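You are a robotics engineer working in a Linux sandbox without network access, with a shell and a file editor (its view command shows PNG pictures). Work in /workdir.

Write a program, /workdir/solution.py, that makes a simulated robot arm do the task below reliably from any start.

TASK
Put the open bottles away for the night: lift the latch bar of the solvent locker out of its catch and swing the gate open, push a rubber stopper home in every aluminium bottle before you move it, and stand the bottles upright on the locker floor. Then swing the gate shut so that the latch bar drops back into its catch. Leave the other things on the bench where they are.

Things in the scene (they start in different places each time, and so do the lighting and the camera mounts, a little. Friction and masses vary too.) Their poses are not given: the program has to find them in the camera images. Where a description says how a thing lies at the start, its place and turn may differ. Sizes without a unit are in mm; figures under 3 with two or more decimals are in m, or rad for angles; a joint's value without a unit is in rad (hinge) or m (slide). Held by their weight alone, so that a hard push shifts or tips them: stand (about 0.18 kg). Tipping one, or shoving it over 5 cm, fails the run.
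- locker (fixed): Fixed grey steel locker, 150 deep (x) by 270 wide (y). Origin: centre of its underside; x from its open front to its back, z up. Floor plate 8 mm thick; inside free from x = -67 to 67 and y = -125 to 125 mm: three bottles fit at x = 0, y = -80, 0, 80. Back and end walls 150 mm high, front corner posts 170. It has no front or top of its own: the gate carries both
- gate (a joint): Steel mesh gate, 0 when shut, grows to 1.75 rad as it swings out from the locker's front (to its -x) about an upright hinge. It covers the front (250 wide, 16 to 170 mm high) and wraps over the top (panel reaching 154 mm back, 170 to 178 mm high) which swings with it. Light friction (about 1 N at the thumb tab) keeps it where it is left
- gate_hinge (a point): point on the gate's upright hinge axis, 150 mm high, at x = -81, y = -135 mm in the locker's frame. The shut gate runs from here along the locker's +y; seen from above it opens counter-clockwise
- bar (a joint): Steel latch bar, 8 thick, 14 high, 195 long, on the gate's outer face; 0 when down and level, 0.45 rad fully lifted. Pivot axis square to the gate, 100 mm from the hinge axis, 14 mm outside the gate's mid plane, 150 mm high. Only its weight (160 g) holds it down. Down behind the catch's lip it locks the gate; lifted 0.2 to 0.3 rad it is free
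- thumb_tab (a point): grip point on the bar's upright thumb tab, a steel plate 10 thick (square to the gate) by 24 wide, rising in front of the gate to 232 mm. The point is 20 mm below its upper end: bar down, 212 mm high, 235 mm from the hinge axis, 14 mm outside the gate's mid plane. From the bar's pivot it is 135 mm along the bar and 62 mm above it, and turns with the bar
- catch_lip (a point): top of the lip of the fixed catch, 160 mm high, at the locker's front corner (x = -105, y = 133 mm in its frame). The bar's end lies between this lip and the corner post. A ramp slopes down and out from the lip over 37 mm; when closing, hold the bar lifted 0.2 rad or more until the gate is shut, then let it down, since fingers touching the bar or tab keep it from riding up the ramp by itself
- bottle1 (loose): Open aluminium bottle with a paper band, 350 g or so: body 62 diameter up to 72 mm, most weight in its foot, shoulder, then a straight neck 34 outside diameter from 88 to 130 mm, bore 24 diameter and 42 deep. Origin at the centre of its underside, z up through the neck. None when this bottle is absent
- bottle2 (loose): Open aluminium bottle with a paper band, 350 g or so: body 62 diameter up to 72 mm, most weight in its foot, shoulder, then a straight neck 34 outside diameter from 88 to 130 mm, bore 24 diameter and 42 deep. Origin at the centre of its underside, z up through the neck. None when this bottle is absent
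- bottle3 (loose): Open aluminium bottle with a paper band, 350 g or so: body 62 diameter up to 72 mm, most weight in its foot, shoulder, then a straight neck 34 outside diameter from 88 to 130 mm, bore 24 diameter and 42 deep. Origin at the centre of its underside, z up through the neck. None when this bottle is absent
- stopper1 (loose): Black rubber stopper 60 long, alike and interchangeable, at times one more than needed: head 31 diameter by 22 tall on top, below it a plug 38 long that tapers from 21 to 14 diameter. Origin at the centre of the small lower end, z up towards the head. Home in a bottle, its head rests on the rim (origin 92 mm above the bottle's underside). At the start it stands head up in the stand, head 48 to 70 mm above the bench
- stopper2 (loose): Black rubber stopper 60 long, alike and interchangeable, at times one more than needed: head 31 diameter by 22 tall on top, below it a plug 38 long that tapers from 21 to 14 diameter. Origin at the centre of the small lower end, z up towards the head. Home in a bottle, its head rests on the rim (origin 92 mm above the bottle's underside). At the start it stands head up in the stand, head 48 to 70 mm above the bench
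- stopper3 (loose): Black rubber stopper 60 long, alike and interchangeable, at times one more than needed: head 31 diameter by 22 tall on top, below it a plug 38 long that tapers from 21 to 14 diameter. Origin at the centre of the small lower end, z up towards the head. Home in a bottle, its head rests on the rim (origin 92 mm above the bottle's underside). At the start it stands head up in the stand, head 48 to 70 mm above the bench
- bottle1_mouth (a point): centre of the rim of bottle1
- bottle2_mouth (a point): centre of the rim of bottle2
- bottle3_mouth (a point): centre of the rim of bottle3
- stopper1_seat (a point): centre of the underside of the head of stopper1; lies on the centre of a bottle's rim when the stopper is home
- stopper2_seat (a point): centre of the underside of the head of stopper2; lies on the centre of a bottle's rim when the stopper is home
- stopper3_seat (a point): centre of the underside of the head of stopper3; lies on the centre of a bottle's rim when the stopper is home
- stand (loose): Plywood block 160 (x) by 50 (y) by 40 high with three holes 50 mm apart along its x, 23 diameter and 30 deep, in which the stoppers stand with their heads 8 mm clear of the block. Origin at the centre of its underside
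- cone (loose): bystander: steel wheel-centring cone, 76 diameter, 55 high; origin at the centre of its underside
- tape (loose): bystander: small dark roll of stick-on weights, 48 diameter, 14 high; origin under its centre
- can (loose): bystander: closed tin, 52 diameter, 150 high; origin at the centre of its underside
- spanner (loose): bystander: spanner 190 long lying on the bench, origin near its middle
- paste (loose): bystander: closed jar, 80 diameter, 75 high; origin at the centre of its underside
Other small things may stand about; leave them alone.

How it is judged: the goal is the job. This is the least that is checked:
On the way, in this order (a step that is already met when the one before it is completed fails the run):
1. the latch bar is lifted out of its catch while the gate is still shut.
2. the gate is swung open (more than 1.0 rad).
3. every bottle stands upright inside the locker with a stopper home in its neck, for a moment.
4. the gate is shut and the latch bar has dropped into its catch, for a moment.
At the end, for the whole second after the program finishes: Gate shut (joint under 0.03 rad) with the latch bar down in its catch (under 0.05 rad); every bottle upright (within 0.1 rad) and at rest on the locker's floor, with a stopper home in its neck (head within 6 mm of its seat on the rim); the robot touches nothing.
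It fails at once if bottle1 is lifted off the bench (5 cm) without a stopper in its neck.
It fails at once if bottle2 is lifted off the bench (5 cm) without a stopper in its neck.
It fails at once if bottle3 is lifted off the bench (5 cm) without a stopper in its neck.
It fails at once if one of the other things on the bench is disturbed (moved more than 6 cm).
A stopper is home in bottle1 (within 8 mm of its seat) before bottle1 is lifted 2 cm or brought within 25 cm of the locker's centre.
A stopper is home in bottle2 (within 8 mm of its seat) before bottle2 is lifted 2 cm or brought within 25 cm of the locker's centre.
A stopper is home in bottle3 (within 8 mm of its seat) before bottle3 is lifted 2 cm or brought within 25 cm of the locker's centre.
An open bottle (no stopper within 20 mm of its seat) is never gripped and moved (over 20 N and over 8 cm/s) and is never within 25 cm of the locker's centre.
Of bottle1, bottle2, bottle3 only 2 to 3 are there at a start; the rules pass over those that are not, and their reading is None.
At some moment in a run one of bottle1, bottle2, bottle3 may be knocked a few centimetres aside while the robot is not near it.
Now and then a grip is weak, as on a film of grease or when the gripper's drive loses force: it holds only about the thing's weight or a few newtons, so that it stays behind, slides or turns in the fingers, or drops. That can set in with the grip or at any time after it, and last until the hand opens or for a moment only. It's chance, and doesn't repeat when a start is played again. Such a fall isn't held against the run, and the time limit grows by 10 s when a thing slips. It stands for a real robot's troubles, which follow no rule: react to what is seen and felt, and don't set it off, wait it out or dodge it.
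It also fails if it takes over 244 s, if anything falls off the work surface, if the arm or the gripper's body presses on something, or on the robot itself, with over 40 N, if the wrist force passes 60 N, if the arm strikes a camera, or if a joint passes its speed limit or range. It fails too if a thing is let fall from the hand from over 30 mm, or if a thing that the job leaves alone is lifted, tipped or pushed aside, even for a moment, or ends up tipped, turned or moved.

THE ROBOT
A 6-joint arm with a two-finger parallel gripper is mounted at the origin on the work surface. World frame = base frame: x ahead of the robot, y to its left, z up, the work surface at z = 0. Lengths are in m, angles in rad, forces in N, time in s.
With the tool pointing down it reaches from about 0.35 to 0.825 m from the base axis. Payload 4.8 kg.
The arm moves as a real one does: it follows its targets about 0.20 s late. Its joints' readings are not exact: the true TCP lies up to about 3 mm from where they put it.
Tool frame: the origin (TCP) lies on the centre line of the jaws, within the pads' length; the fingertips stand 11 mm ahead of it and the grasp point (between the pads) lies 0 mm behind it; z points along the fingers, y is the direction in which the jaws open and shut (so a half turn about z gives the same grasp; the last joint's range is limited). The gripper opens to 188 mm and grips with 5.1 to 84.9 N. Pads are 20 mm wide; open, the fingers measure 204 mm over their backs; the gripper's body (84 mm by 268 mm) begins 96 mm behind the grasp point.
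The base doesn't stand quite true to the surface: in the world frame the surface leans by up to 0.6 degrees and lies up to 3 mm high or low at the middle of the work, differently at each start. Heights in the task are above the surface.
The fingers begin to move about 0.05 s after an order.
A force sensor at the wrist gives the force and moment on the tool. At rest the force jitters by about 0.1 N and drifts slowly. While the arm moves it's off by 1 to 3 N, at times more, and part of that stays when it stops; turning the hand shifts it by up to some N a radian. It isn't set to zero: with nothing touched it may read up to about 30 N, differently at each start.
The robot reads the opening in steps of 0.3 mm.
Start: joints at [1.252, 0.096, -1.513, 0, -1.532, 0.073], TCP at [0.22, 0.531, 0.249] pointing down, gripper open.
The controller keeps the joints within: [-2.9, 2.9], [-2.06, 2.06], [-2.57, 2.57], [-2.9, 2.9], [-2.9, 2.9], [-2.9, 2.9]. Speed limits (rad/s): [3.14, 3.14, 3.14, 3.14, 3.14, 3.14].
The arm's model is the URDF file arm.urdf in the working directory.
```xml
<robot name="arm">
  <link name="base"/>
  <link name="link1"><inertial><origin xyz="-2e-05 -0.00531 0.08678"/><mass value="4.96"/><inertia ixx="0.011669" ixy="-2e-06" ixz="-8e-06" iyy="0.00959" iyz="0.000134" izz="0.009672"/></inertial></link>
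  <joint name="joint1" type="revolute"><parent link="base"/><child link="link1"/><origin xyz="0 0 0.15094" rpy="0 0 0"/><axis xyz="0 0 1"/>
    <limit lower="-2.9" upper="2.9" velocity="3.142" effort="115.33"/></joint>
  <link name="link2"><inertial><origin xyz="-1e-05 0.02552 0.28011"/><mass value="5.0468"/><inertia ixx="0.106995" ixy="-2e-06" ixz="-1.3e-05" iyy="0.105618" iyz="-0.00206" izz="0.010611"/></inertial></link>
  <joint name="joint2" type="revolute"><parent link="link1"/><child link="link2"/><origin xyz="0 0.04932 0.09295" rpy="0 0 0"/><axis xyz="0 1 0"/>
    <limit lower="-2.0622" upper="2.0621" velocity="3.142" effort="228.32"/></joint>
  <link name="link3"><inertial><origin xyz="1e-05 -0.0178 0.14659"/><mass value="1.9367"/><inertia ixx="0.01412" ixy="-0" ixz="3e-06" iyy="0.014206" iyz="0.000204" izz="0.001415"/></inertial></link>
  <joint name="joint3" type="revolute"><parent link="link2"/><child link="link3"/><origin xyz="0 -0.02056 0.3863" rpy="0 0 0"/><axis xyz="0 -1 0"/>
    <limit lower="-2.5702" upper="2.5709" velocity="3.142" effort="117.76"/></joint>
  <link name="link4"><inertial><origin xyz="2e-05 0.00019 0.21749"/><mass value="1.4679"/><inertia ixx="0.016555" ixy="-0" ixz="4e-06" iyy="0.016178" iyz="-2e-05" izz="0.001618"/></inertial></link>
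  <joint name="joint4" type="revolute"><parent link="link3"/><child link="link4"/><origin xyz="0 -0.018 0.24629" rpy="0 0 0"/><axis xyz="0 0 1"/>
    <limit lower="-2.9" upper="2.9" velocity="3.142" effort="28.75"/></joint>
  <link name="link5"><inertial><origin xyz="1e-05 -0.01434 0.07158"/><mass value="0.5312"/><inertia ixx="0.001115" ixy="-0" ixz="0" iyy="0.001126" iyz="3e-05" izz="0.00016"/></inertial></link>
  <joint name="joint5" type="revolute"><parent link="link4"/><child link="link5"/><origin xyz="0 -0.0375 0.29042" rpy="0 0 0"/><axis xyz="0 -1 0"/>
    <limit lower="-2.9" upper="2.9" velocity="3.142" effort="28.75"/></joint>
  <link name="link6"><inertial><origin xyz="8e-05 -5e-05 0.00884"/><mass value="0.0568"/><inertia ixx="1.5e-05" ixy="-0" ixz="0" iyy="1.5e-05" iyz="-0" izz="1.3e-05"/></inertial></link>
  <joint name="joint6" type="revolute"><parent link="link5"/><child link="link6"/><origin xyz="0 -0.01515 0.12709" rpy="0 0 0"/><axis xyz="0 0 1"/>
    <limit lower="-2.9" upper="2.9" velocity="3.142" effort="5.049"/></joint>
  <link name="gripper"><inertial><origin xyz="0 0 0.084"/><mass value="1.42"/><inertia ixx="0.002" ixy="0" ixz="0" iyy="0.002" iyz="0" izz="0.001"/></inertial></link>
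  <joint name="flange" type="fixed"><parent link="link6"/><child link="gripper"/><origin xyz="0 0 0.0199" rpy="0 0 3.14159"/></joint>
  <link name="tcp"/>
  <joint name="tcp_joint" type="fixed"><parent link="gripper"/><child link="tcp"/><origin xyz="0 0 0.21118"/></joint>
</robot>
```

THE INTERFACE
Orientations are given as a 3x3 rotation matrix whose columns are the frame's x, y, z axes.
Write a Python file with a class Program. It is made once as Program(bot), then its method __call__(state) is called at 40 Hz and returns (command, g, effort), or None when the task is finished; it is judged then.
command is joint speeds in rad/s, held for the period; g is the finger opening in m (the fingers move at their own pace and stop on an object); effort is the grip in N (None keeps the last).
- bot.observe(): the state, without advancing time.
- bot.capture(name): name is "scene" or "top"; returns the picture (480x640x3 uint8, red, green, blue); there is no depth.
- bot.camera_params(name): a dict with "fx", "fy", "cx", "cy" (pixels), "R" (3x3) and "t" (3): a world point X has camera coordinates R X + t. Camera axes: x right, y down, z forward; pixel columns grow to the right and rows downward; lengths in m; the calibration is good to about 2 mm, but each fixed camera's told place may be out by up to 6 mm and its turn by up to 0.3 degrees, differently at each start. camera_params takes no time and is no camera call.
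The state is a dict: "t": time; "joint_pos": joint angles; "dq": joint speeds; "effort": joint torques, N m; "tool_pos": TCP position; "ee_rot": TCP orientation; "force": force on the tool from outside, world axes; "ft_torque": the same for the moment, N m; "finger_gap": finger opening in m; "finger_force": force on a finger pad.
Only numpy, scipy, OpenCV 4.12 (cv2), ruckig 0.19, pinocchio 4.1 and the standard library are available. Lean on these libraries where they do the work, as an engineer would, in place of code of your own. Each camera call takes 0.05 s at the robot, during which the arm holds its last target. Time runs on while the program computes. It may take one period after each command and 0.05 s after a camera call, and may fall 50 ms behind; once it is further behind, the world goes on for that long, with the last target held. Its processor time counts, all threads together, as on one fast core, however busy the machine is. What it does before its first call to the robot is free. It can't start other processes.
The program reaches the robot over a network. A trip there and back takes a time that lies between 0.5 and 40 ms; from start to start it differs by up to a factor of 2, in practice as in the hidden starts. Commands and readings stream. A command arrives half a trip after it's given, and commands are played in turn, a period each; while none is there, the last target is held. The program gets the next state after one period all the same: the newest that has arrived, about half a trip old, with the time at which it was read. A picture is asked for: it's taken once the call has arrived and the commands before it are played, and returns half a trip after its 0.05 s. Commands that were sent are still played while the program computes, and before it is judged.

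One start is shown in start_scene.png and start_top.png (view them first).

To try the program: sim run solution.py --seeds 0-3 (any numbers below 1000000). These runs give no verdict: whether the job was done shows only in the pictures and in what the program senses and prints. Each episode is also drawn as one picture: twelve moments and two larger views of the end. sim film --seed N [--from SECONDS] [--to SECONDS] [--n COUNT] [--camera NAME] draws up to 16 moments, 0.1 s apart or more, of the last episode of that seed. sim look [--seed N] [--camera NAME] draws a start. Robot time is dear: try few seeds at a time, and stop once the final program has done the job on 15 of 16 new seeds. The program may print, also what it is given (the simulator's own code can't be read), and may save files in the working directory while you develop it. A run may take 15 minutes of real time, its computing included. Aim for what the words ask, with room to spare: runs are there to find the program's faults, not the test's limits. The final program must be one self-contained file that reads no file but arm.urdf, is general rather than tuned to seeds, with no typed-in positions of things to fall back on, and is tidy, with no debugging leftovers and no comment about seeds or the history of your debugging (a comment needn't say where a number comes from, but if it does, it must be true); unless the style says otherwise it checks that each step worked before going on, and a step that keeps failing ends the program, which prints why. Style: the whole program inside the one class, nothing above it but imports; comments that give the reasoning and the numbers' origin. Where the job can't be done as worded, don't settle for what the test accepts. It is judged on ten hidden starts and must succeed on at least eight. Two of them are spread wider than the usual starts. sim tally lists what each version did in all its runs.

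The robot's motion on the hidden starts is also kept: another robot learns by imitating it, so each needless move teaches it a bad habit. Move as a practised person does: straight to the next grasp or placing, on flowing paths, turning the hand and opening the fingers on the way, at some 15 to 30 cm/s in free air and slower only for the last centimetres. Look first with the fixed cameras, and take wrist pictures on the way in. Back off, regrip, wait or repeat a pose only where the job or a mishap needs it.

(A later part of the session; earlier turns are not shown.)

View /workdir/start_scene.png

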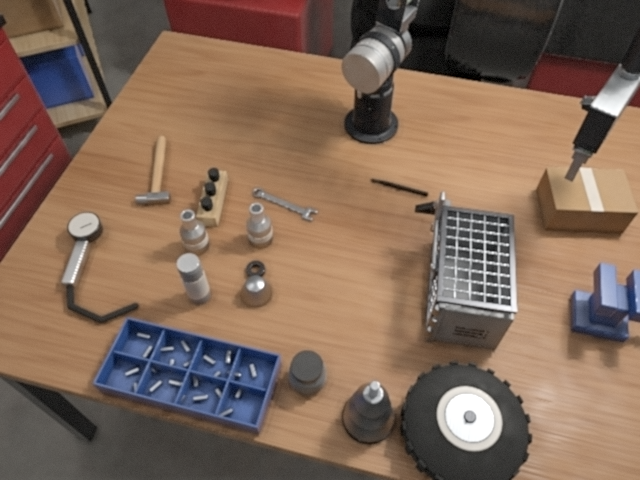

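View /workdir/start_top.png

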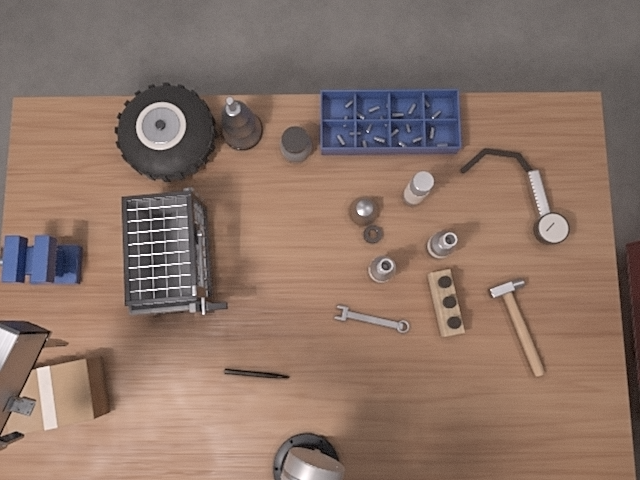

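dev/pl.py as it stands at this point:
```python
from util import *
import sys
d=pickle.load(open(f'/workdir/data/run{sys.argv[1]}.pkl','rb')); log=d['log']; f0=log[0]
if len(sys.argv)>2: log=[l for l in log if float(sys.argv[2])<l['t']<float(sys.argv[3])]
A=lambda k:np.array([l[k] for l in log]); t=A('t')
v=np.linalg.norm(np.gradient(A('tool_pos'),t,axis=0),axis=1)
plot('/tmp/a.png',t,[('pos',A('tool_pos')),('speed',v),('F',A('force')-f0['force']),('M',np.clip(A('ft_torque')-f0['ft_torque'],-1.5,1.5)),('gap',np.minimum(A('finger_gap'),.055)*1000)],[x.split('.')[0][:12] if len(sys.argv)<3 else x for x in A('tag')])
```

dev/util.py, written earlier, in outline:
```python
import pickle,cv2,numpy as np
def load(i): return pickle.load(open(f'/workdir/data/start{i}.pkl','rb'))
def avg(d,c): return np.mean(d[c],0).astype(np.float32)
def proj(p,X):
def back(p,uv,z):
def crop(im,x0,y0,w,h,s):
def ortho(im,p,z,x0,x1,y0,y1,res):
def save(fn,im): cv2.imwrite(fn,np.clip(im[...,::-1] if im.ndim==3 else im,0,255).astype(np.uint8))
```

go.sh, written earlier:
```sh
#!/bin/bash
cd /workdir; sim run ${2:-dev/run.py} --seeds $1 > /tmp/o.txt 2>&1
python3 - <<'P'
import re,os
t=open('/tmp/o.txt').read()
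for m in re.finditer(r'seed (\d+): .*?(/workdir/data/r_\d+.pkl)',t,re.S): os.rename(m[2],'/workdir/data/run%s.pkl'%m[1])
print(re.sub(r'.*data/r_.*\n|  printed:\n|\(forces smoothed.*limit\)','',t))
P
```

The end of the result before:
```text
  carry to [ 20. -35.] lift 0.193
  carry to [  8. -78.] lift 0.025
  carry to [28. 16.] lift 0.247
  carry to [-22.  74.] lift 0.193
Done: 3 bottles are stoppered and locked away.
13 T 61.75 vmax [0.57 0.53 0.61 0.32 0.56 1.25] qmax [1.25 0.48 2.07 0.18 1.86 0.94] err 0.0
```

```bash
cd /workdir/dev && ./go.sh 13 dev/odd.py; sim tally | tail -3; ls -t ../pics | head -1
```

```text
seed 13: ran (82.03 s, 0.68 s of it while the program computed)
  peaks : {'wrist_N': 12.73, 'joint_speed': 0.4}
    10.9 s, filling the locker: the stopper slipped out of the fingers
      gate seen 1.090 reckoned 1.090
      stock [(array([ 0.5019, -0.3392]), False), (array([ 0.6541, -0.2068]), False), (array([ 0.4299, -0.0917]), False)] 3 []
      18.1 tip err [0. 0.]
      20.4 depth 37.3 
      carry to [ 20. -35.] lift 0.193
      carry to [  8. -78.] lift 0.025
    39.5 s, filling the locker: the stopper slipped out of the fingers
      gate seen 1.090 reckoned 1.090
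      stock [(array([ 0.5018, -0.3392]), False), (array([ 0.654 , -0.2067]), False), (array([0.6007, 0.3498]), True)] 2 []
      44.0 moved [ 0.  49.4  0. ]
      46.5 tip err [0. 0.]
      49.0 depth 38.3 
      carry to [28. 16.] lift 0.193
      62.8 tip err [0. 0.]
      65.3 depth 38.0 
      carry to [-22.  74.] lift 0.193
      gate seen 0.000 reckoned 0.000
    Done: 3 bottles are stoppered and locked away.
      locker felt [0. 0. 0.] in [array([-22.,  74.]), array([28., 16.]), array([  6., -79.])]
seed 13 drawn, picture: /workdir/pics/film_86_13.png
1 run

version 13, dev/run.py: 2 runs, on seeds 36,41; peak wrist force 13 N, highest fall 0 mm, largest shift of a thing to be left alone 4 mm
version 14, dev/odd.py: 1 runs, on seeds 13; peak wrist force 13 N, highest fall 2 mm, largest shift of a thing to be left alone 9 mm
The program as it stands hasn't run.
film_86_13.png
```

View /workdir/pics/film_86_13.png

```bash
cd /workdir/dev && python3 pl.py 13 7 19; sim --help; sim tally --help
```

View /tmp/a.png

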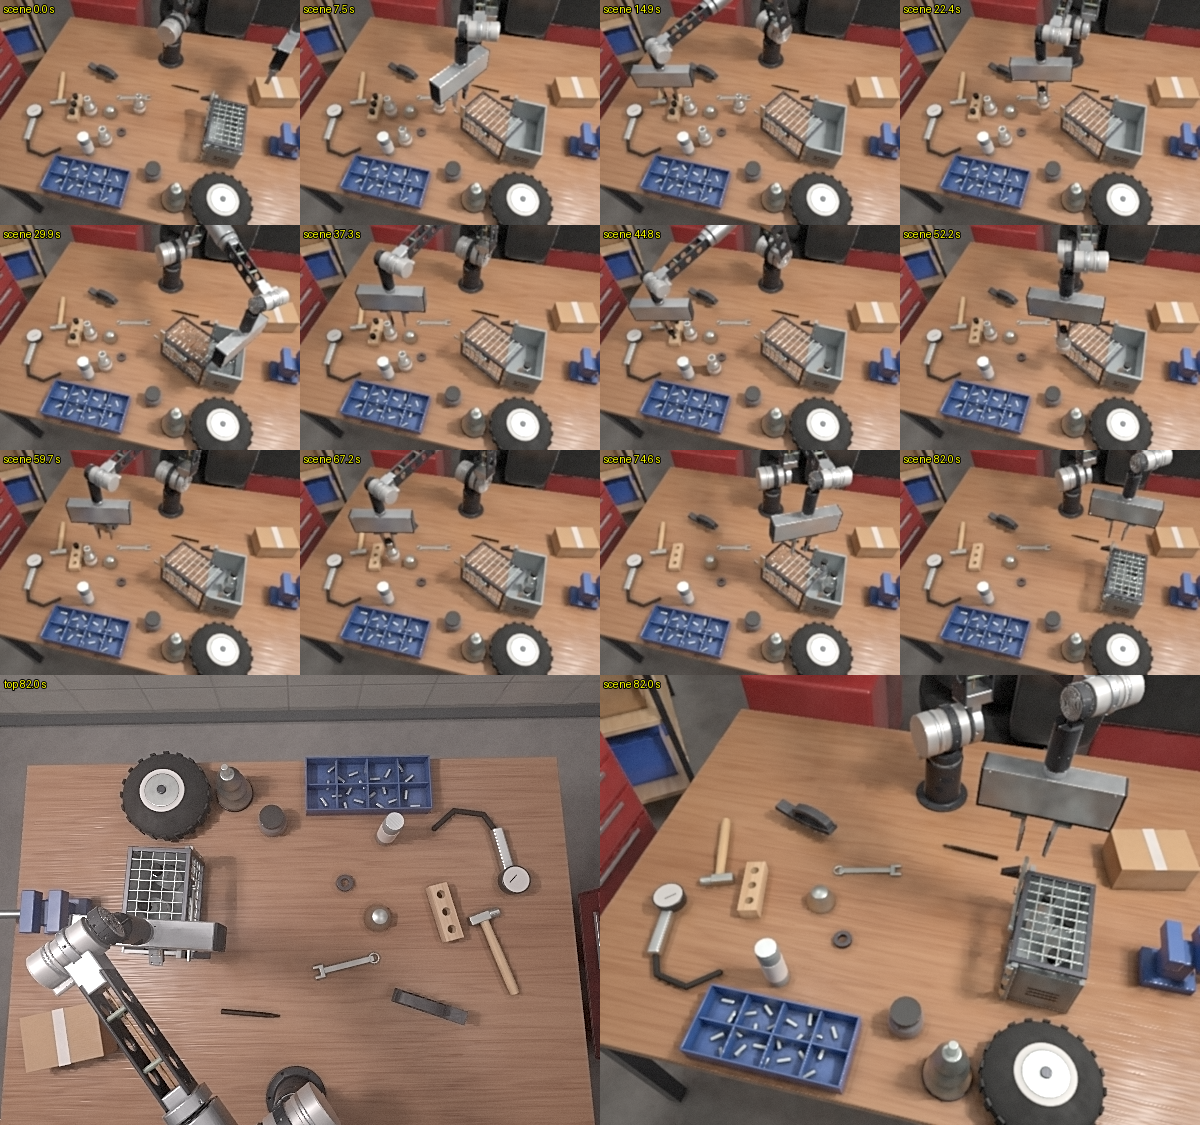

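```text
usage: sim [-h] {run,look,film,tally} ...

positional arguments:
  {run,look,film,tally}

options:
  -h, --help            show this help message and exit
usage: sim tally [-h] [program]

positional arguments:
  program

options:
  -h, --help  show this help message and exit
```

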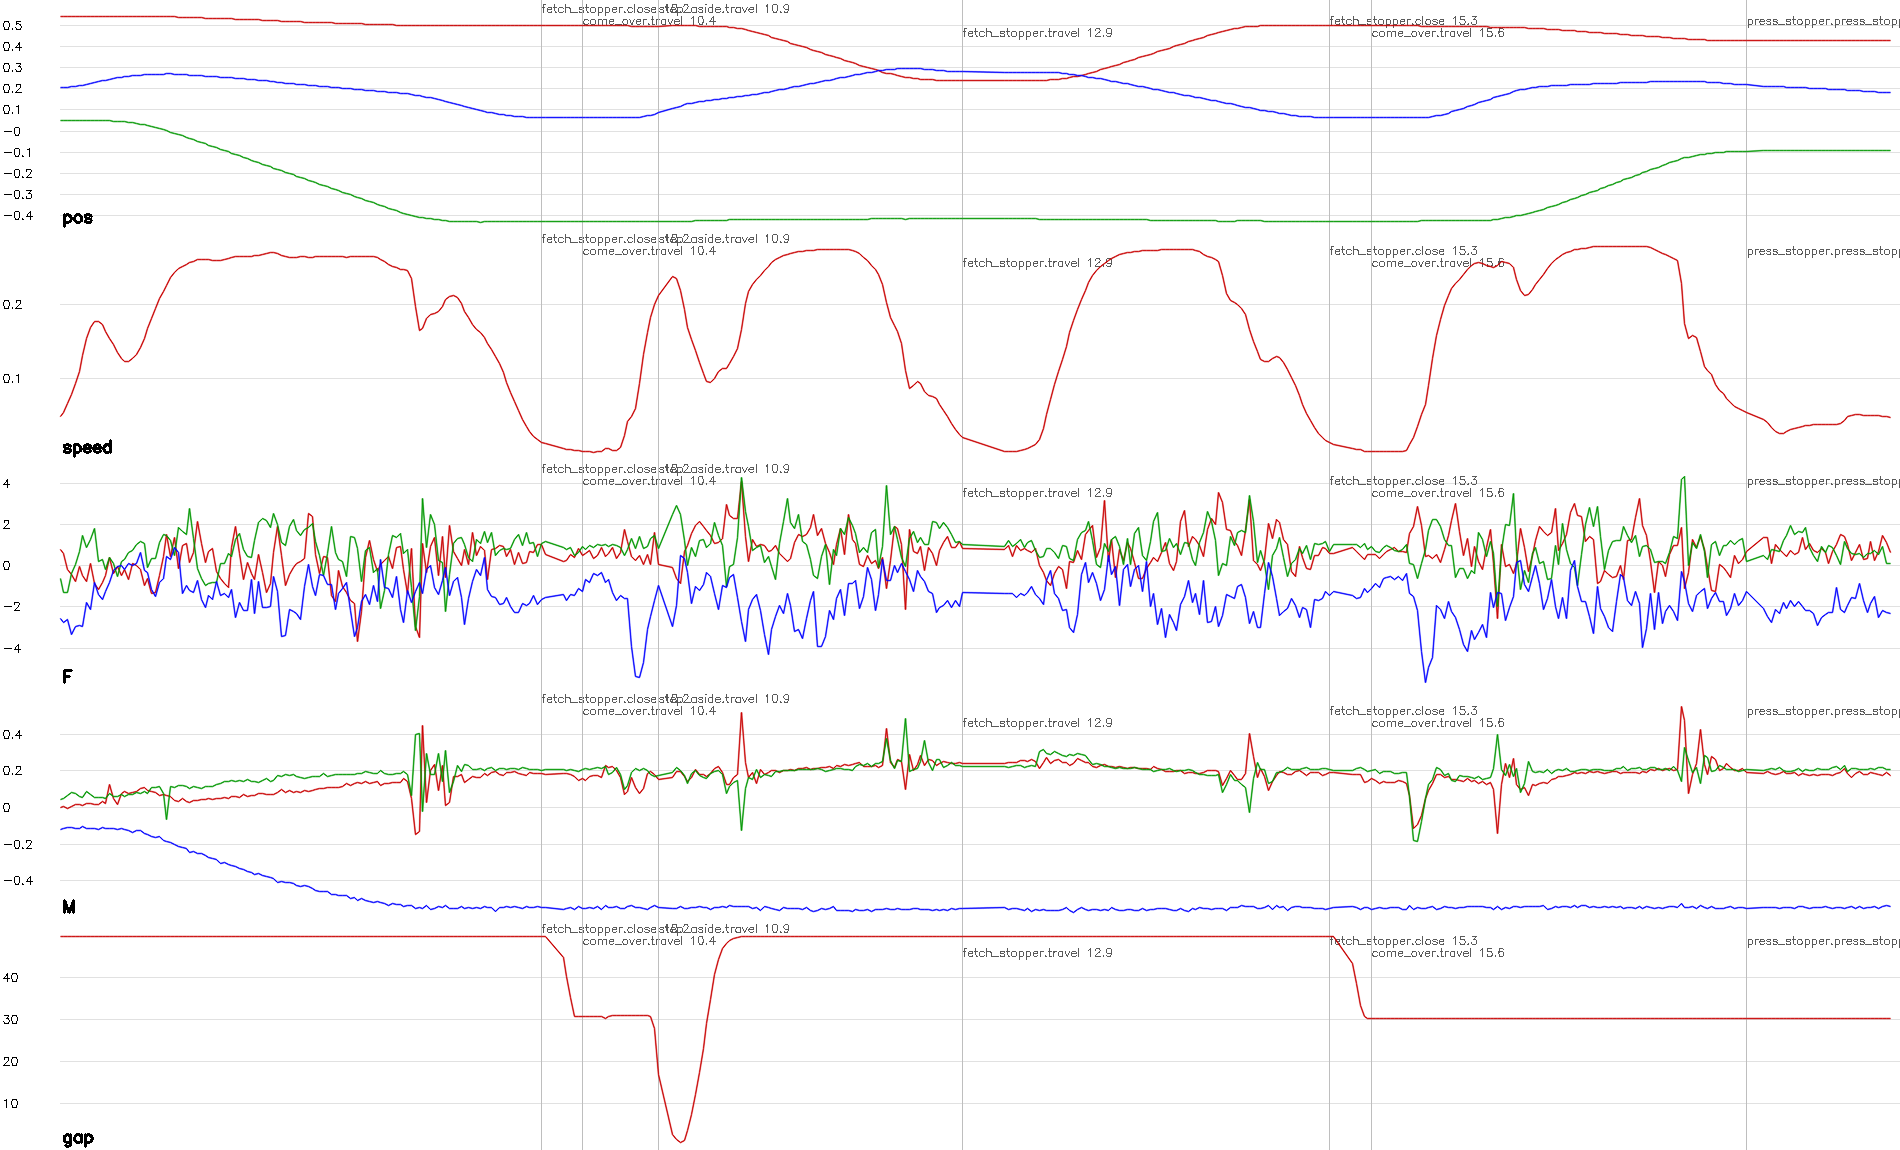

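```bash
cd /workdir/dev && cat > mv.py <<'E'
from util import *
import sys
T=[]
for s in sys.argv[1:]:
    d=pickle.load(open(f'/workdir/data/run{s}.pkl','rb')); P=[p[3] for p in d['pics'] if p[0]=='top']
    a,b=[cv2.cvtColor(x,cv2.COLOR_RGB2GRAY) for x in (P[0],P[-1])]
    T.append(cv2.resize(np.dstack([a,b,b])[80:380,250:600],None,fx=2.6,fy=2.6,interpolation=cv2.INTER_CUBIC))
if len(T)%2: T.append(T[0]*0)
save('/tmp/a.png',np.vstack([np.hstack(T[k:k+2]) for k in range(0,len(T),2)]))
E
python3 mv.py 13 3 36 41
```

View /tmp/a.png

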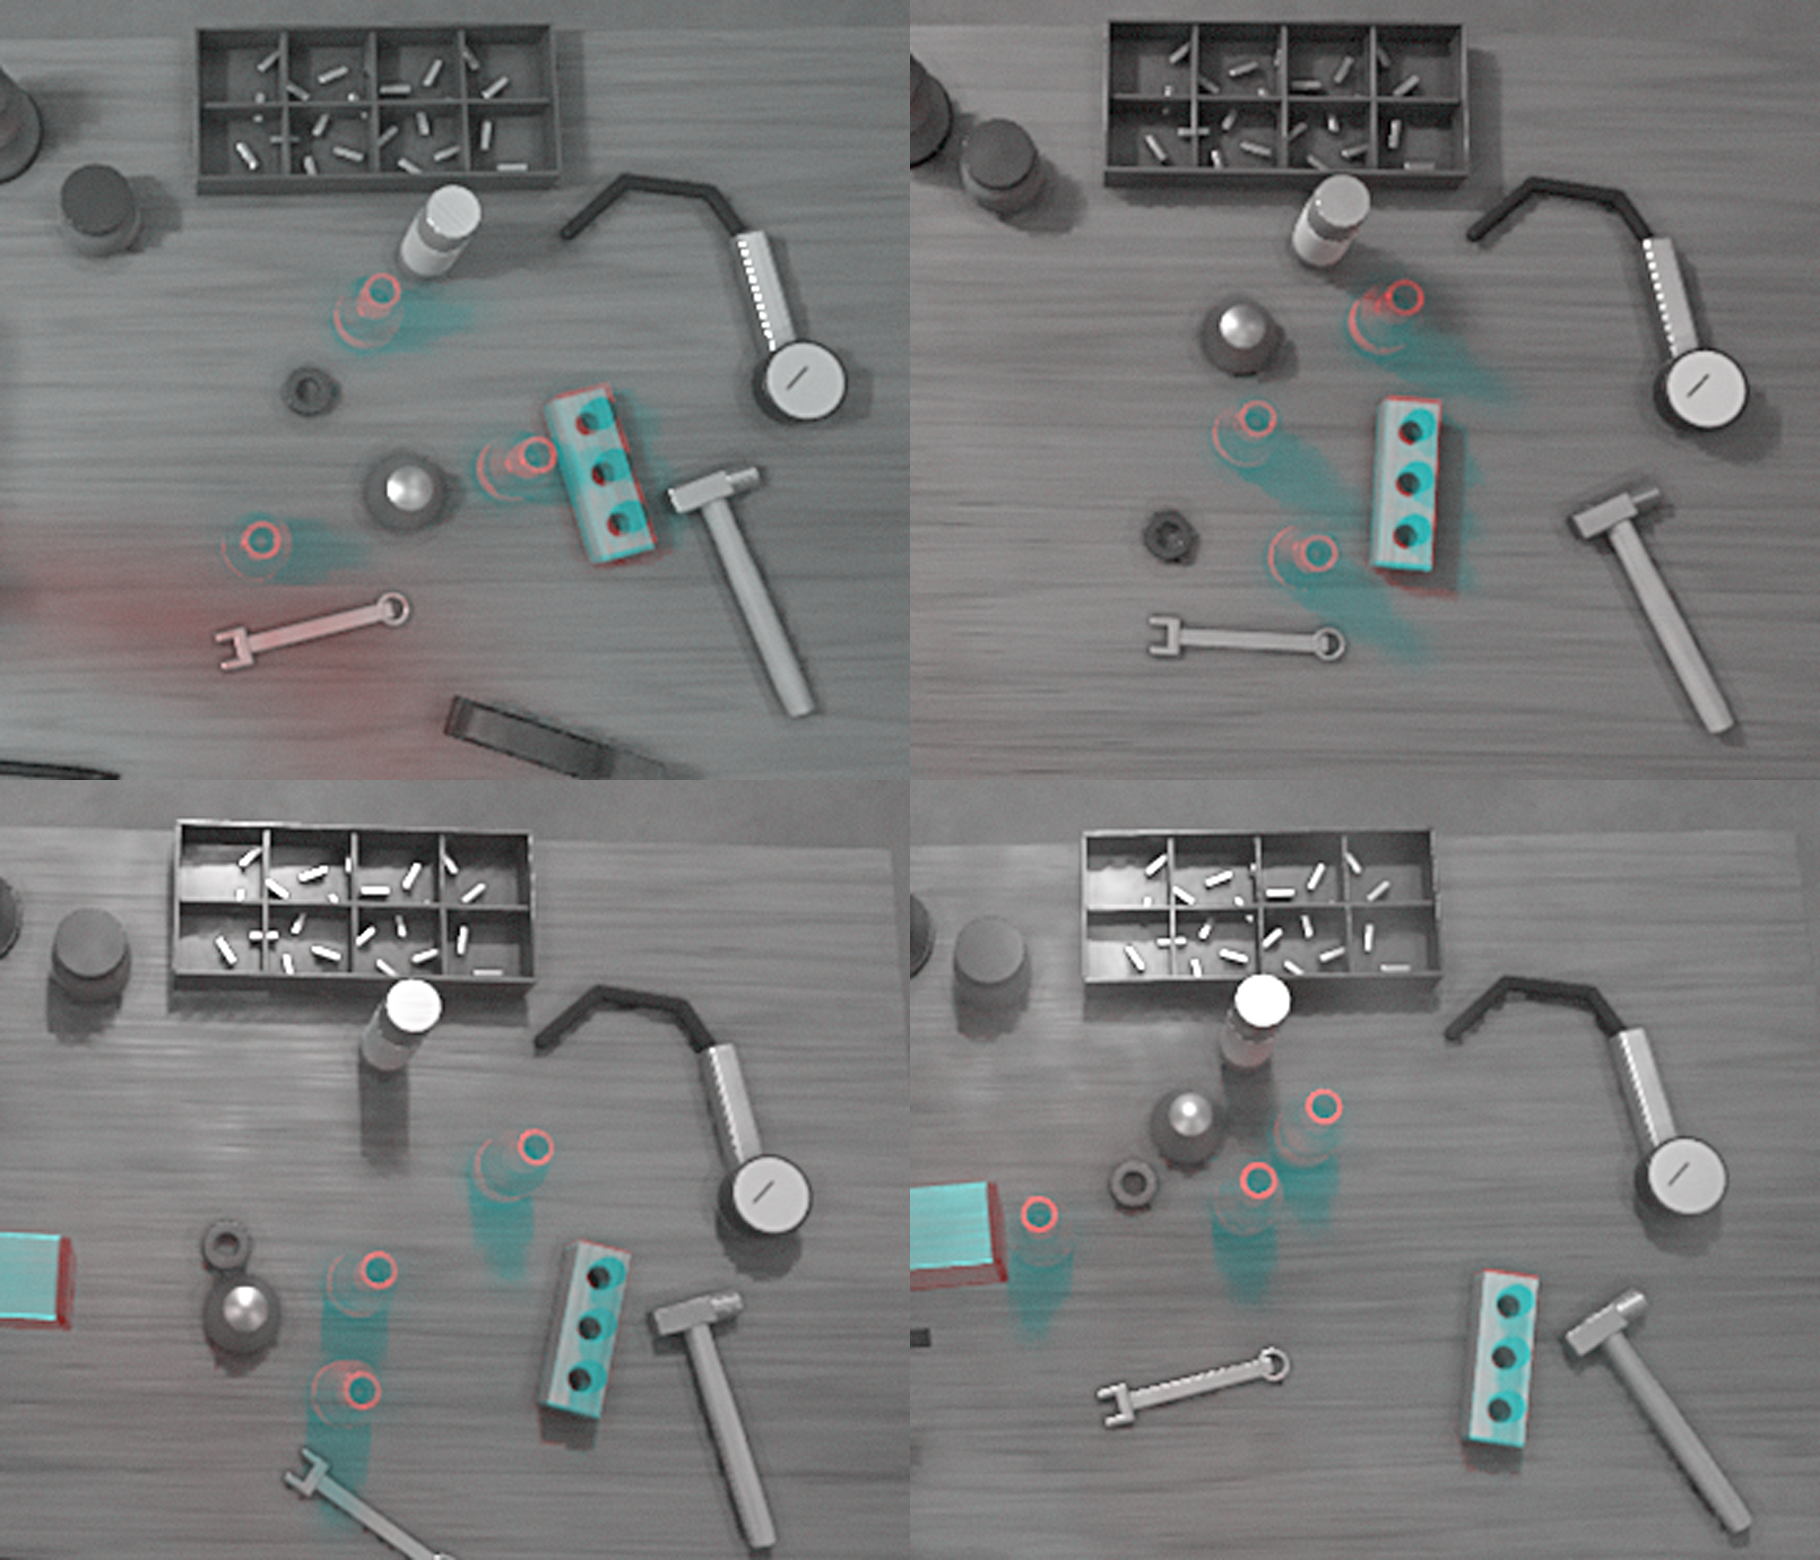

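```bash
cd /workdir/dev && cat > lo.py <<'E'
from util import *
import sys
np.set_printoptions(linewidth=200,suppress=True,precision=1)
for s in sys.argv[1:]:
    L=pickle.load(open(f'/workdir/data/run{s}.pkl','rb'))['log']
    for k in range(1,len(L)):
        if L[k-1]['tag']=='fetch_stopper.close' and L[k]['tag']!=L[k-1]['tag']:
            p0=L[k]['tool_pos']; r=p0[:2]/np.hypot(*p0[:2]); B=np.array([[*r,0],[-r[1],r[0],0],[0,0,1]])
            print(s,round(L[k]['t'],1),'tgt-actual',B@(L[k-1]['pc']-p0)*1000)
            W=L[k+3:k+28]; P=np.array([B@(l['tool_pos']-p0)*1000 for l in W]); 
            from scipy.spatial.transform import Rotation as R
            tip=np.array([B@(l['tool_pos']+.054*l['ee_rot'][:,2]-p0-.054*L[k]['ee_rot'][:,2])*1000 for l in W])
            n=np.searchsorted(np.maximum.accumulate(P[:,2]),36)+1
            print('  z  ',P[3:n,2]);print('  rad',tip[3:n,0]);print('  tan',tip[3:n,1])
E
python3 lo.py 13 36
```

```text
13 10.4 tgt-actual [-0.1  0.6 -0.2]
  z   [-0.  -0.1 -0.1 -0.2 -0.1 -0.1 -0.   0.1  0.9  2.6  5.5  9.2 13.5 18.3 23.5 44.4]
  rad [-0.  -0.2 -0.3 -0.3 -0.4 -0.7 -1.7 -3.  -4.2 -4.8 -4.8 -4.5 -4.1 -3.5 -3.  -2.5]
  tan [ 0.   0.1  0.1  0.   0.  -0.  -0.1 -0.1 -0.2 -0.3 -0.3 -0.2 -0.1 -0.1 -0.2  0.2]
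13 15.6 tgt-actual [-0.2 -0.8 -0.2]
  z   [-0.  -0.  -0.  -0.   0.   0.   0.1  0.2  0.9  2.6  5.3  8.9 13.2 17.9 23.  28.4 34.1 39.8]
  rad [ 0.   0.   0.   0.  -0.1 -0.5 -1.2 -2.5 -3.9 -4.9 -5.2 -5.1 -4.7 -4.2 -3.6 -3.1 -2.8 -2.8]
  tan [ 0.  -0.  -0.   0.  -0.1 -0.2 -0.3 -0.5 -0.6 -0.8 -0.9 -1.  -1.1 -1.  -1.  -0.9 -0.9 -1. ]
13 39.0 tgt-actual [-0.   1.2 -0.2]
  z   [-0.1 -0.1 -0.1 -0.1 -0.1 -0.1 -0.   0.1  0.7  2.4  5.1  8.7 13.  17.8 23.  55.2]
  rad [-0.3 -0.4 -0.4 -0.4 -0.4 -0.6 -1.5 -2.8 -4.  -4.6 -4.7 -4.5 -4.  -3.4 -2.9 -1. ]
  tan [0.1 0.1 0.1 0.1 0.1 0.1 0.  0.1 0.2 0.2 0.3 0.3 0.5 0.7 0.9 3.8]
13 44.3 tgt-actual [-0.1 -0.2 -0.1]
  z   [-0.  -0.  -0.  -0.   0.   0.   0.   0.2  0.8  2.4  5.1  8.6 12.9 17.7 23.  28.5 34.1 39.9]
  rad [ 0.   0.   0.  -0.  -0.1 -0.6 -1.4 -2.5 -3.8 -4.7 -5.  -4.8 -4.4 -3.8 -3.2 -2.6 -2.1 -1.8]
  tan [-0.  -0.  -0.  -0.  -0.1 -0.2 -0.3 -0.3 -0.4 -0.5 -0.6 -0.6 -0.6 -0.6 -0.5 -0.5 -0.5 -0.5]
13 61.3 tgt-actual [-0.1  0.6 -0.2]
  z   [-0.  -0.  -0.  -0.   0.   0.   0.   0.2  1.1  3.   5.9  9.6 13.9 18.6 23.7 29.  34.3 39.5]
  rad [ 0.   0.   0.   0.  -0.  -0.6 -1.7 -3.  -4.3 -5.  -5.1 -4.9 -4.4 -3.8 -3.2 -2.7 -2.4 -2.3]
  tan [ 0.   0.   0.  -0.  -0.  -0.  -0.1 -0.1  0.   0.1  0.1  0.   0.   0.1  0.2  0.5  1.1  2. ]
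36 11.2 tgt-actual [ 0.  -0.2 -0.1]
  z   [-0.  -0.  -0.  -0.  -0.  -0.  -0.   0.2  1.1  2.9  5.7  9.3 13.5 18.1 22.9 27.8 32.5 37.1]
  rad [ 0.   0.   0.   0.  -0.  -0.  -0.  -0.2 -1.5 -2.9 -3.2 -3.2 -2.9 -2.6 -2.2 -1.8 -1.6 -1.8]
  tan [ 0.   0.   0.   0.   0.   0.   0.   0.   0.  -0.  -0.1 -0.1 -0.2 -0.1 -0.1 -0.   0.   0.4]
36 26.8 tgt-actual [-0.1  0.1 -0.2]
  z   [-0.  -0.  -0.  -0.  -0.   0.  -0.   0.3  1.3  3.3  6.3 10.  14.2 18.7 23.4 28.2 32.9 37.4]
  rad [ 0.   0.   0.   0.  -0.1 -0.7 -1.8 -3.2 -4.3 -4.9 -5.  -4.8 -4.4 -4.  -3.7 -3.5 -3.6 -4. ]
  tan [-0.   0.  -0.   0.  -0.  -0.1 -0.1 -0.1  0.1  0.1  0.  -0.   0.   0.1  0.1  0.   0.   0.4]
36 41.9 tgt-actual [-0.1  0.1 -0.2]
  z   [-0.  -0.  -0.  -0.  -0.   0.  -0.   0.1  0.8  2.4  5.1  8.7 13.  17.8 22.9 28.1 33.4 38.5]
  rad [ 0.1  0.1  0.1  0.1 -0.  -0.5 -1.6 -2.8 -3.8 -4.7 -5.  -4.9 -4.4 -3.8 -3.  -2.3 -1.5 -0.9]
  tan [ 0.   0.   0.   0.  -0.   0.  -0.   0.   0.1  0.2  0.1  0.1  0.1  0.1  0.2  0.3  0.4  1. ]
```

```bash
cd /workdir/dev && cat > lo2.py <<'E'
from util import *
import sys
np.set_printoptions(linewidth=220,suppress=True,precision=1)
L=pickle.load(open(f'/workdir/data/run{sys.argv[1]}.pkl','rb'))['log']
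ks=[k for k in range(1,len(L)) if L[k-1]['tag']=='fetch_stopper.close' and L[k]['tag']!=L[k-1]['tag']]
for k in ks[1:3]:
    W=L[k-2:k+26]; q0=L[k-1]['qc']
    for j in (1,2,4):
        print('cmd',j+1,np.array([(l['qc']-q0)[j]*1000 for l in W])); print('act',j+1,np.array([(l['joint_pos']-q0)[j]*1000 for l in W])); print('eff',j+1,np.array([l['effort'][j] for l in W]))
    print()
E
python3 lo2.py 13
```

```text
cmd 2 [  -0.     0.    -0.6   -1.1   -1.7   -3.    -4.6   -6.6   -8.9  -11.5  -14.5  -17.7  -21.2  -25.   -29.   -33.4  -38.1  -43.2  -48.6  -54.3  -60.3  -66.6  -73.3  -80.5  -87.8  -95.6 -104.  -113.2]
act 2 [  0.    0.1   0.    0.1   0.1   0.1   0.1   0.1   0.1   0.1   0.1   0.1   0.1   0.1   0.1   0.1  -0.5  -1.9  -4.1  -6.9 -10.3 -13.9 -17.9 -22.1 -26.5 -31.1 -35.9 -41. ]
eff 2 [-19.7 -19.6 -19.4 -19.3 -19.2 -19.2 -19.3 -19.9 -20.8 -22.3 -24.8 -28.3 -33.  -38.9 -46.2 -48.2 -50.7 -51.  -50.2 -48.7 -47.6 -47.1 -46.5 -45.7 -45.6 -45.5 -45.6 -45.6]
cmd 3 [-0.   0.   0.6  1.1  1.7  3.   4.7  6.7  9.2 12.2 15.5 19.4 23.7 28.5 33.7 39.4 45.5 51.8 58.2 64.2 69.8 75.  79.4 83.  85.4 86.8 87.2 86.5]
act 3 [ 0.4  0.4  0.4  0.4  0.4  0.4  0.4  0.4  0.4  0.4  0.4  0.4  0.4  0.4  0.6  0.8  1.4  2.9  5.5  8.9 12.9 17.5 22.4 27.6 32.9 38.2 43.5 48.8]
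eff 3 [13.3 13.1 13.1 13.  13.  12.9 12.9 13.1 13.5 14.1 15.3 16.9 19.1 22.  23.7 25.8 28.  28.7 28.1 27.4 26.8 26.5 26.1 25.7 25.4 25.6 25.6 25.6]
cmd 5 [   0.     0.    -1.1   -2.3   -3.4   -6.    -9.3  -13.3  -18.1  -23.7  -30.   -37.1  -44.9  -53.4  -62.7  -72.8  -83.5  -95.  -106.8 -118.5 -130.1 -141.5 -152.7 -163.5 -173.3 -182.4 -191.1 -199.7]
act 5 [ -0.2  -0.1  -0.1  -0.1  -0.   -0.1  -0.   -0.1  -0.   -0.   -0.   -0.   -0.4  -1.4  -3.2  -6.7 -11.4 -16.7 -22.2 -28.4 -35.1 -42.2 -49.7 -57.7 -66.5 -75.9 -85.7 -95.9]
eff 5 [ 0.8  0.7  0.8  0.7  0.8  0.7  0.7  0.6  0.5  0.2 -0.3 -0.9 -1.2 -1.6 -1.7 -1.4 -1.1 -0.8 -0.9 -0.8 -0.8 -0.8 -0.9 -1.  -0.9 -0.9 -0.9 -0.9]

cmd 2 [ -0.    0.   -0.5  -1.1  -1.6  -2.9  -4.4  -6.2  -8.4 -10.9 -13.7 -16.7 -20.  -23.5 -27.2 -31.1 -35.2 -39.4 -43.7 -47.9 -51.6 -55.1 -59.  -59.6 -60.4 -62.1 -64.2 -66.9]
act 2 [  0.    0.1   0.1   0.1   0.1   0.1   0.1   0.1   0.1   0.2   0.2   0.2   0.1   0.2   0.1   0.2  -0.2  -1.4  -3.3  -6.   -9.1 -12.5 -16.2 -38.  -41.2 -43.9 -46.  -47.7]
eff 2 [-21.7 -21.7 -21.5 -21.4 -21.4 -21.3 -21.3 -21.9 -22.8 -24.3 -26.6 -30.  -34.4 -40.  -46.9 -50.  -53.2 -53.9 -52.9 -51.3 -50.1 -49.5 -48.8 -42.8 -41.6 -41.5 -42.6 -44.5]
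cmd 3 [-0.   0.   0.6  1.1  1.7  3.1  4.7  6.8  9.4 12.3 15.8 19.7 24.1 29.  34.5 40.6 47.2 54.3 61.8 69.2 76.  82.4 88.3 88.6 88.9 89.5 90.2 91. ]
act 3 [ 0.3  0.3  0.4  0.4  0.3  0.3  0.3  0.3  0.2  0.2  0.2  0.2  0.3  0.3  0.4  0.7  1.4  3.   5.7  9.3 13.5 18.3 23.4 56.6 61.7 65.9 69.3 72.1]
eff 3 [13.5 13.3 13.2 13.2 13.1 13.1 13.  13.3 13.7 14.3 15.5 17.2 19.5 22.5 24.7 26.3 28.3 29.  28.2 27.5 26.8 26.5 26.2 23.2 22.4 22.4 23.2 24.3]
cmd 5 [   0.     0.    -1.1   -2.2   -3.3   -5.9   -9.1  -13.1  -17.8  -23.3  -29.5  -36.4  -44.1  -52.5  -61.7  -71.7  -82.3  -93.8 -105.6 -117.  -127.7 -137.5 -147.3 -148.2 -149.3 -151.5 -154.4 -157.9]
act 5 [  -0.6   -0.5   -0.5   -0.5   -0.4   -0.5   -0.4   -0.6   -1.    -1.1   -1.2   -1.2   -1.2   -1.8   -4.    -7.7  -11.7  -16.3  -21.4  -27.2  -33.5  -40.6  -48.2  -97.9 -104.9 -111.  -116.2 -121.2]
eff 5 [ 0.8  0.9  0.9  0.9  0.9  0.9  0.9  0.8  0.7  0.4  0.1 -0.5 -0.9 -1.3 -1.1 -0.7 -0.8 -0.8 -0.8 -0.8 -0.8 -0.8 -0.9 -0.8 -0.8 -0.8 -0.9 -0.8]
```

```bash
cd /workdir/dev && cat > fr.py <<'E'
from util import *
import sys
np.set_printoptions(linewidth=220,suppress=True,precision=2)
def series(s):
    L=pickle.load(open(f'/workdir/data/run{s}.pkl','rb'))['log']
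    t=np.array([l['t'] for l in L]); u=np.arange(t[0],t[-1],.025)
    # command k is given at t_k and ends one period later; held over pauses
    tc=np.ravel(np.c_[t,t+.0249]); qc=np.array([l['qc'] for l in L]); qq=np.stack([np.vstack([qc[:1],qc[:-1]]),qc],1).reshape(-1,6)
    tc=np.maximum.accumulate(tc)+np.arange(len(tc))*1e-9
    f=lambda tt,x:np.stack([np.interp(u,tt,c) for c in x.T],1)
    return u,f(tc,qq),f(t,np.array([l['joint_pos'] for l in L])),f(t,np.array([l['effort'] for l in L])),[L[k]['tag'] for k in np.searchsorted(t,u).clip(0,len(L)-1)]
if __name__=='__main__':
  for s in sys.argv[1:]:
    u,qc,q,eff,tag=series(s); v=np.diff(qc,axis=0,prepend=qc[:1]); print(s); E=[]
    for j in (0,1,2,4,5):
        sg=np.tanh(v[:,j]/.025/.01)
        X=np.stack([np.roll(v[:,j],k) for k in range(0,16)]+[np.roll(sg,k)*1e-3 for k in range(4,40,3)],1)[60:]; y=(qc-q)[60:,j]
        w=np.linalg.lstsq(np.vstack([X,1e-3*np.eye(X.shape[1])]),np.r_[y,np.zeros(X.shape[1])],rcond=None)[0]
        print(' j',j+1,'lag %.3f'%(w[:16].sum()*.025),'step',np.cumsum(w[16:]),'rms',(np.std(y-X@w)*1e3).round(2)); E.append((y-X[:,:16]@w[:16])*1e3)
  n=slice(200,1000); plot('/tmp/a.png',u[60:][n],[('j%d'%j,np.c_[e[n],np.clip(v[60:,j-1][n]*2000,-8,8)]) for j,e in zip((1,2,3,5,6),E)],tag[60:][n])
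E
python3 fr.py 13 41 36
```

View /tmp/a.png

```text
13
 j 1 lag 0.231 step [1.35 0.99 1.39 2.3  2.65 2.69 2.59 2.6  2.68 2.92 3.08 2.23] rms 2.35
 j 2 lag 0.235 step [-0.11  0.1   0.71  1.7   2.06  2.24  2.24  2.39  2.46  2.62  2.74  1.38] rms 2.39
 j 3 lag 0.236 step [-0.4  -0.21  0.67  1.79  1.9   1.94  1.95  2.11  2.2   2.34  2.46  2.05] rms 2.05
 j 5 lag 0.232 step [0.32 0.46 1.17 1.64 1.51 1.62 1.76 2.13 2.39 2.64 2.56 1.36] rms 2.98
 j 6 lag 0.232 step [-0.74 -0.37 -0.41 -0.43 -0.3   0.02  0.    0.04 -0.08 -0.01  0.18 -0.62] rms 2.06
41
 j 1 lag 0.219 step [0.92 1.1  1.34 1.62 1.87 1.68 1.45 1.48 1.46 1.4  1.15 1.27] rms 2.2
 j 2 lag 0.220 step [0.24 0.54 1.07 2.08 2.26 2.32 2.21 2.23 2.29 2.39 2.31 1.13] rms 2.32
 j 3 lag 0.220 step [-0.38 -0.02  0.91  1.76  1.7   1.68  1.56  1.7   1.86  2.04  2.11  1.62] rms 2.12
 j 5 lag 0.221 step [-0.35 -0.36  0.33  0.53  0.34  0.57  0.94  1.26  1.46  1.4   1.34  1.06] rms 2.75
 j 6 lag 0.217 step [-0.24 -0.05 -0.04  0.2   0.29  0.52  0.7   0.75  0.74  0.75  0.72  0.66] rms 1.83
36
 j 1 lag 0.229 step [1.08 0.94 1.56 2.43 2.44 2.23 2.24 2.46 2.69 2.94 3.21 2.46] rms 2.19
 j 2 lag 0.237 step [0.35 0.42 0.97 1.95 2.26 2.29 2.06 2.11 2.25 2.47 2.59 1.32] rms 2.45
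 j 3 lag 0.236 step [-0.27 -0.05  0.78  1.72  1.93  2.02  1.96  2.14  2.24  2.51  2.72  2.29] rms 2.28
 j 5 lag 0.235 step [0.1  0.06 0.67 1.19 1.34 1.51 1.63 1.87 1.99 2.2  2.17 1.6 ] rms 3.24
 j 6 lag 0.235 step [-0.75 -0.45 -0.34 -0.18 -0.27 -0.08  0.    0.04 -0.   -0.01 -0.06 -0.12] rms 1.63
```

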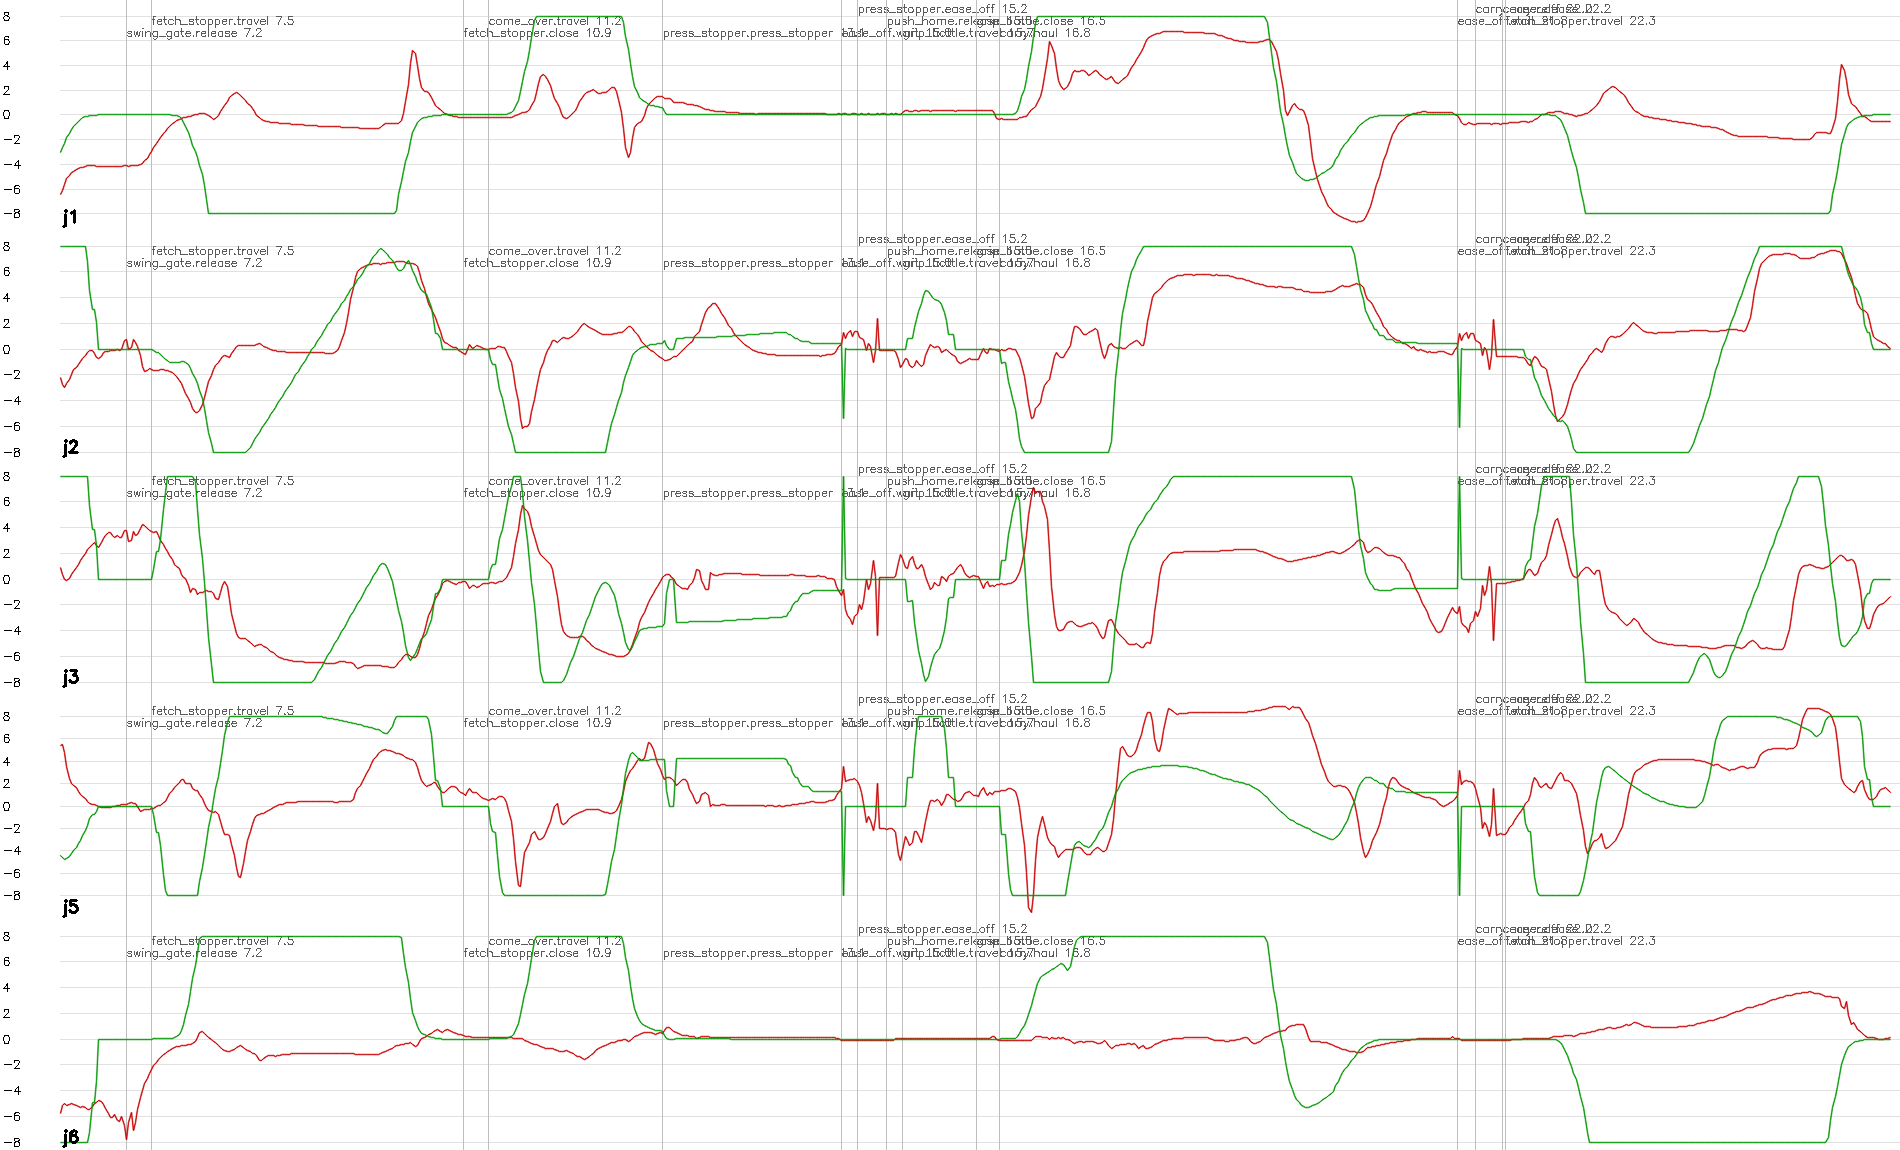

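```bash
cd /workdir/dev && cat > ex2.py <<'E'
import sys; sys.path[:0]=['/workdir','/workdir/dev']
import numpy as np, solution
np.set_printoptions(linewidth=220,suppress=True,precision=1)
class Program(solution.Program):
    def job(s):
        s.survey(); rot=s.hand(0.0); P=np.array([.5,-.42,.18]); r=np.r_[P[:2],0]/np.hypot(*P[:2])
        yield from s.travel(P+(0,0,.06),rot)
        for v0,d0,out in ((.28,0,0),(.01,.003,0),(.02,.004,0),(.007,.002,0),(.015,.006,0),(.28,0,.004),(.02,.004,.002),(.04,.004,.003),(.28,0,.003)):
            pts=s.rounded(np.array([s.pos,P]),.002)
            yield from s.follow(pts,rot,np.interp(s.still_to_go(pts),(.012,.07),(.1,.28)))
            yield from s.wait(.35)
            z=np.arange(0,.0601,.001); pts=P+z[:,None]*s.UP+np.interp(z,(0,.003,.012,.06),(0,out,out,0))[:,None]*r
            tip=lambda:s.state['tool_pos']+.054*s.state['ee_rot'][:,2]
            t0=tip(); T=[]; tt=s.state['t']
            for _ in s.follow(pts,rot,np.where(z<=d0,v0,.28)):
                T.append(tip()-t0); yield
            T=np.array(T)*1000; m=np.maximum.accumulate(T[:,2]); rad=T@r
            print((v0,d0,out),'t30 %.2f'%(np.searchsorted(m,30)/40),'min/max',rad[m<15].min().round(1),rad[m<15].max().round(1),np.interp((.3,1,3,6,10,15,20,30),m,rad))
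E
cd ..; sim run dev/ex2.py --seeds 13
```

```text
seed 13: ran (28.32 s, 0.26 s of it while the program computed)
  peaks (forces smoothed over 0.04 s; joint_speed as a share of its limit): {'wrist_N': 3.03, 'joint_speed': 0.24}
  printed:
    (0.28, 0, 0) t30 0.57 min/max -3.9 0.0 [-1.9 -2.5 -3.3 -3.8 -3.9 -3.4 -2.9 -1.6]
    (0.01, 0.003, 0) t30 0.93 min/max -2.1 0.0 [-2.  -2.1 -2.  -1.8 -1.7 -1.5 -1.2 -0.4]
    (0.02, 0.004, 0) t30 0.75 min/max -2.3 0.0 [-1.8 -2.1 -2.2 -2.  -1.8 -1.6 -1.3 -0.5]
    (0.007, 0.002, 0) t30 0.95 min/max -2.3 0.0 [-2.  -2.3 -2.3 -2.  -1.8 -1.6 -1.3 -0.5]
    (0.015, 0.006, 0) t30 0.97 min/max -1.9 0.0 [-1.9 -1.7 -1.4 -1.3 -1.2 -1.2 -0.9 -0.2]
    (0.28, 0, 0.004) t30 0.68 min/max -0.2 2.5 [1.  1.3 1.8 2.2 2.5 2.1 1.9 1.7]
    (0.02, 0.004, 0.002) t30 0.80 min/max -0.3 0.8 [0.1 0.3 0.6 0.8 0.8 0.6 0.6 0.7]
    (0.04, 0.004, 0.003) t30 0.68 min/max -0.2 1.5 [0.4 0.6 1.  1.3 1.4 1.2 1.1 1.2]
    (0.28, 0, 0.003) t30 0.65 min/max -0.2 1.4 [0.2 0.4 0.8 1.2 1.4 1.2 1.1 1.2]
    Done: 3 bottles are stoppered and locked away.
seed 13 drawn, picture: /workdir/pics/film_87_13.png
1 run
```

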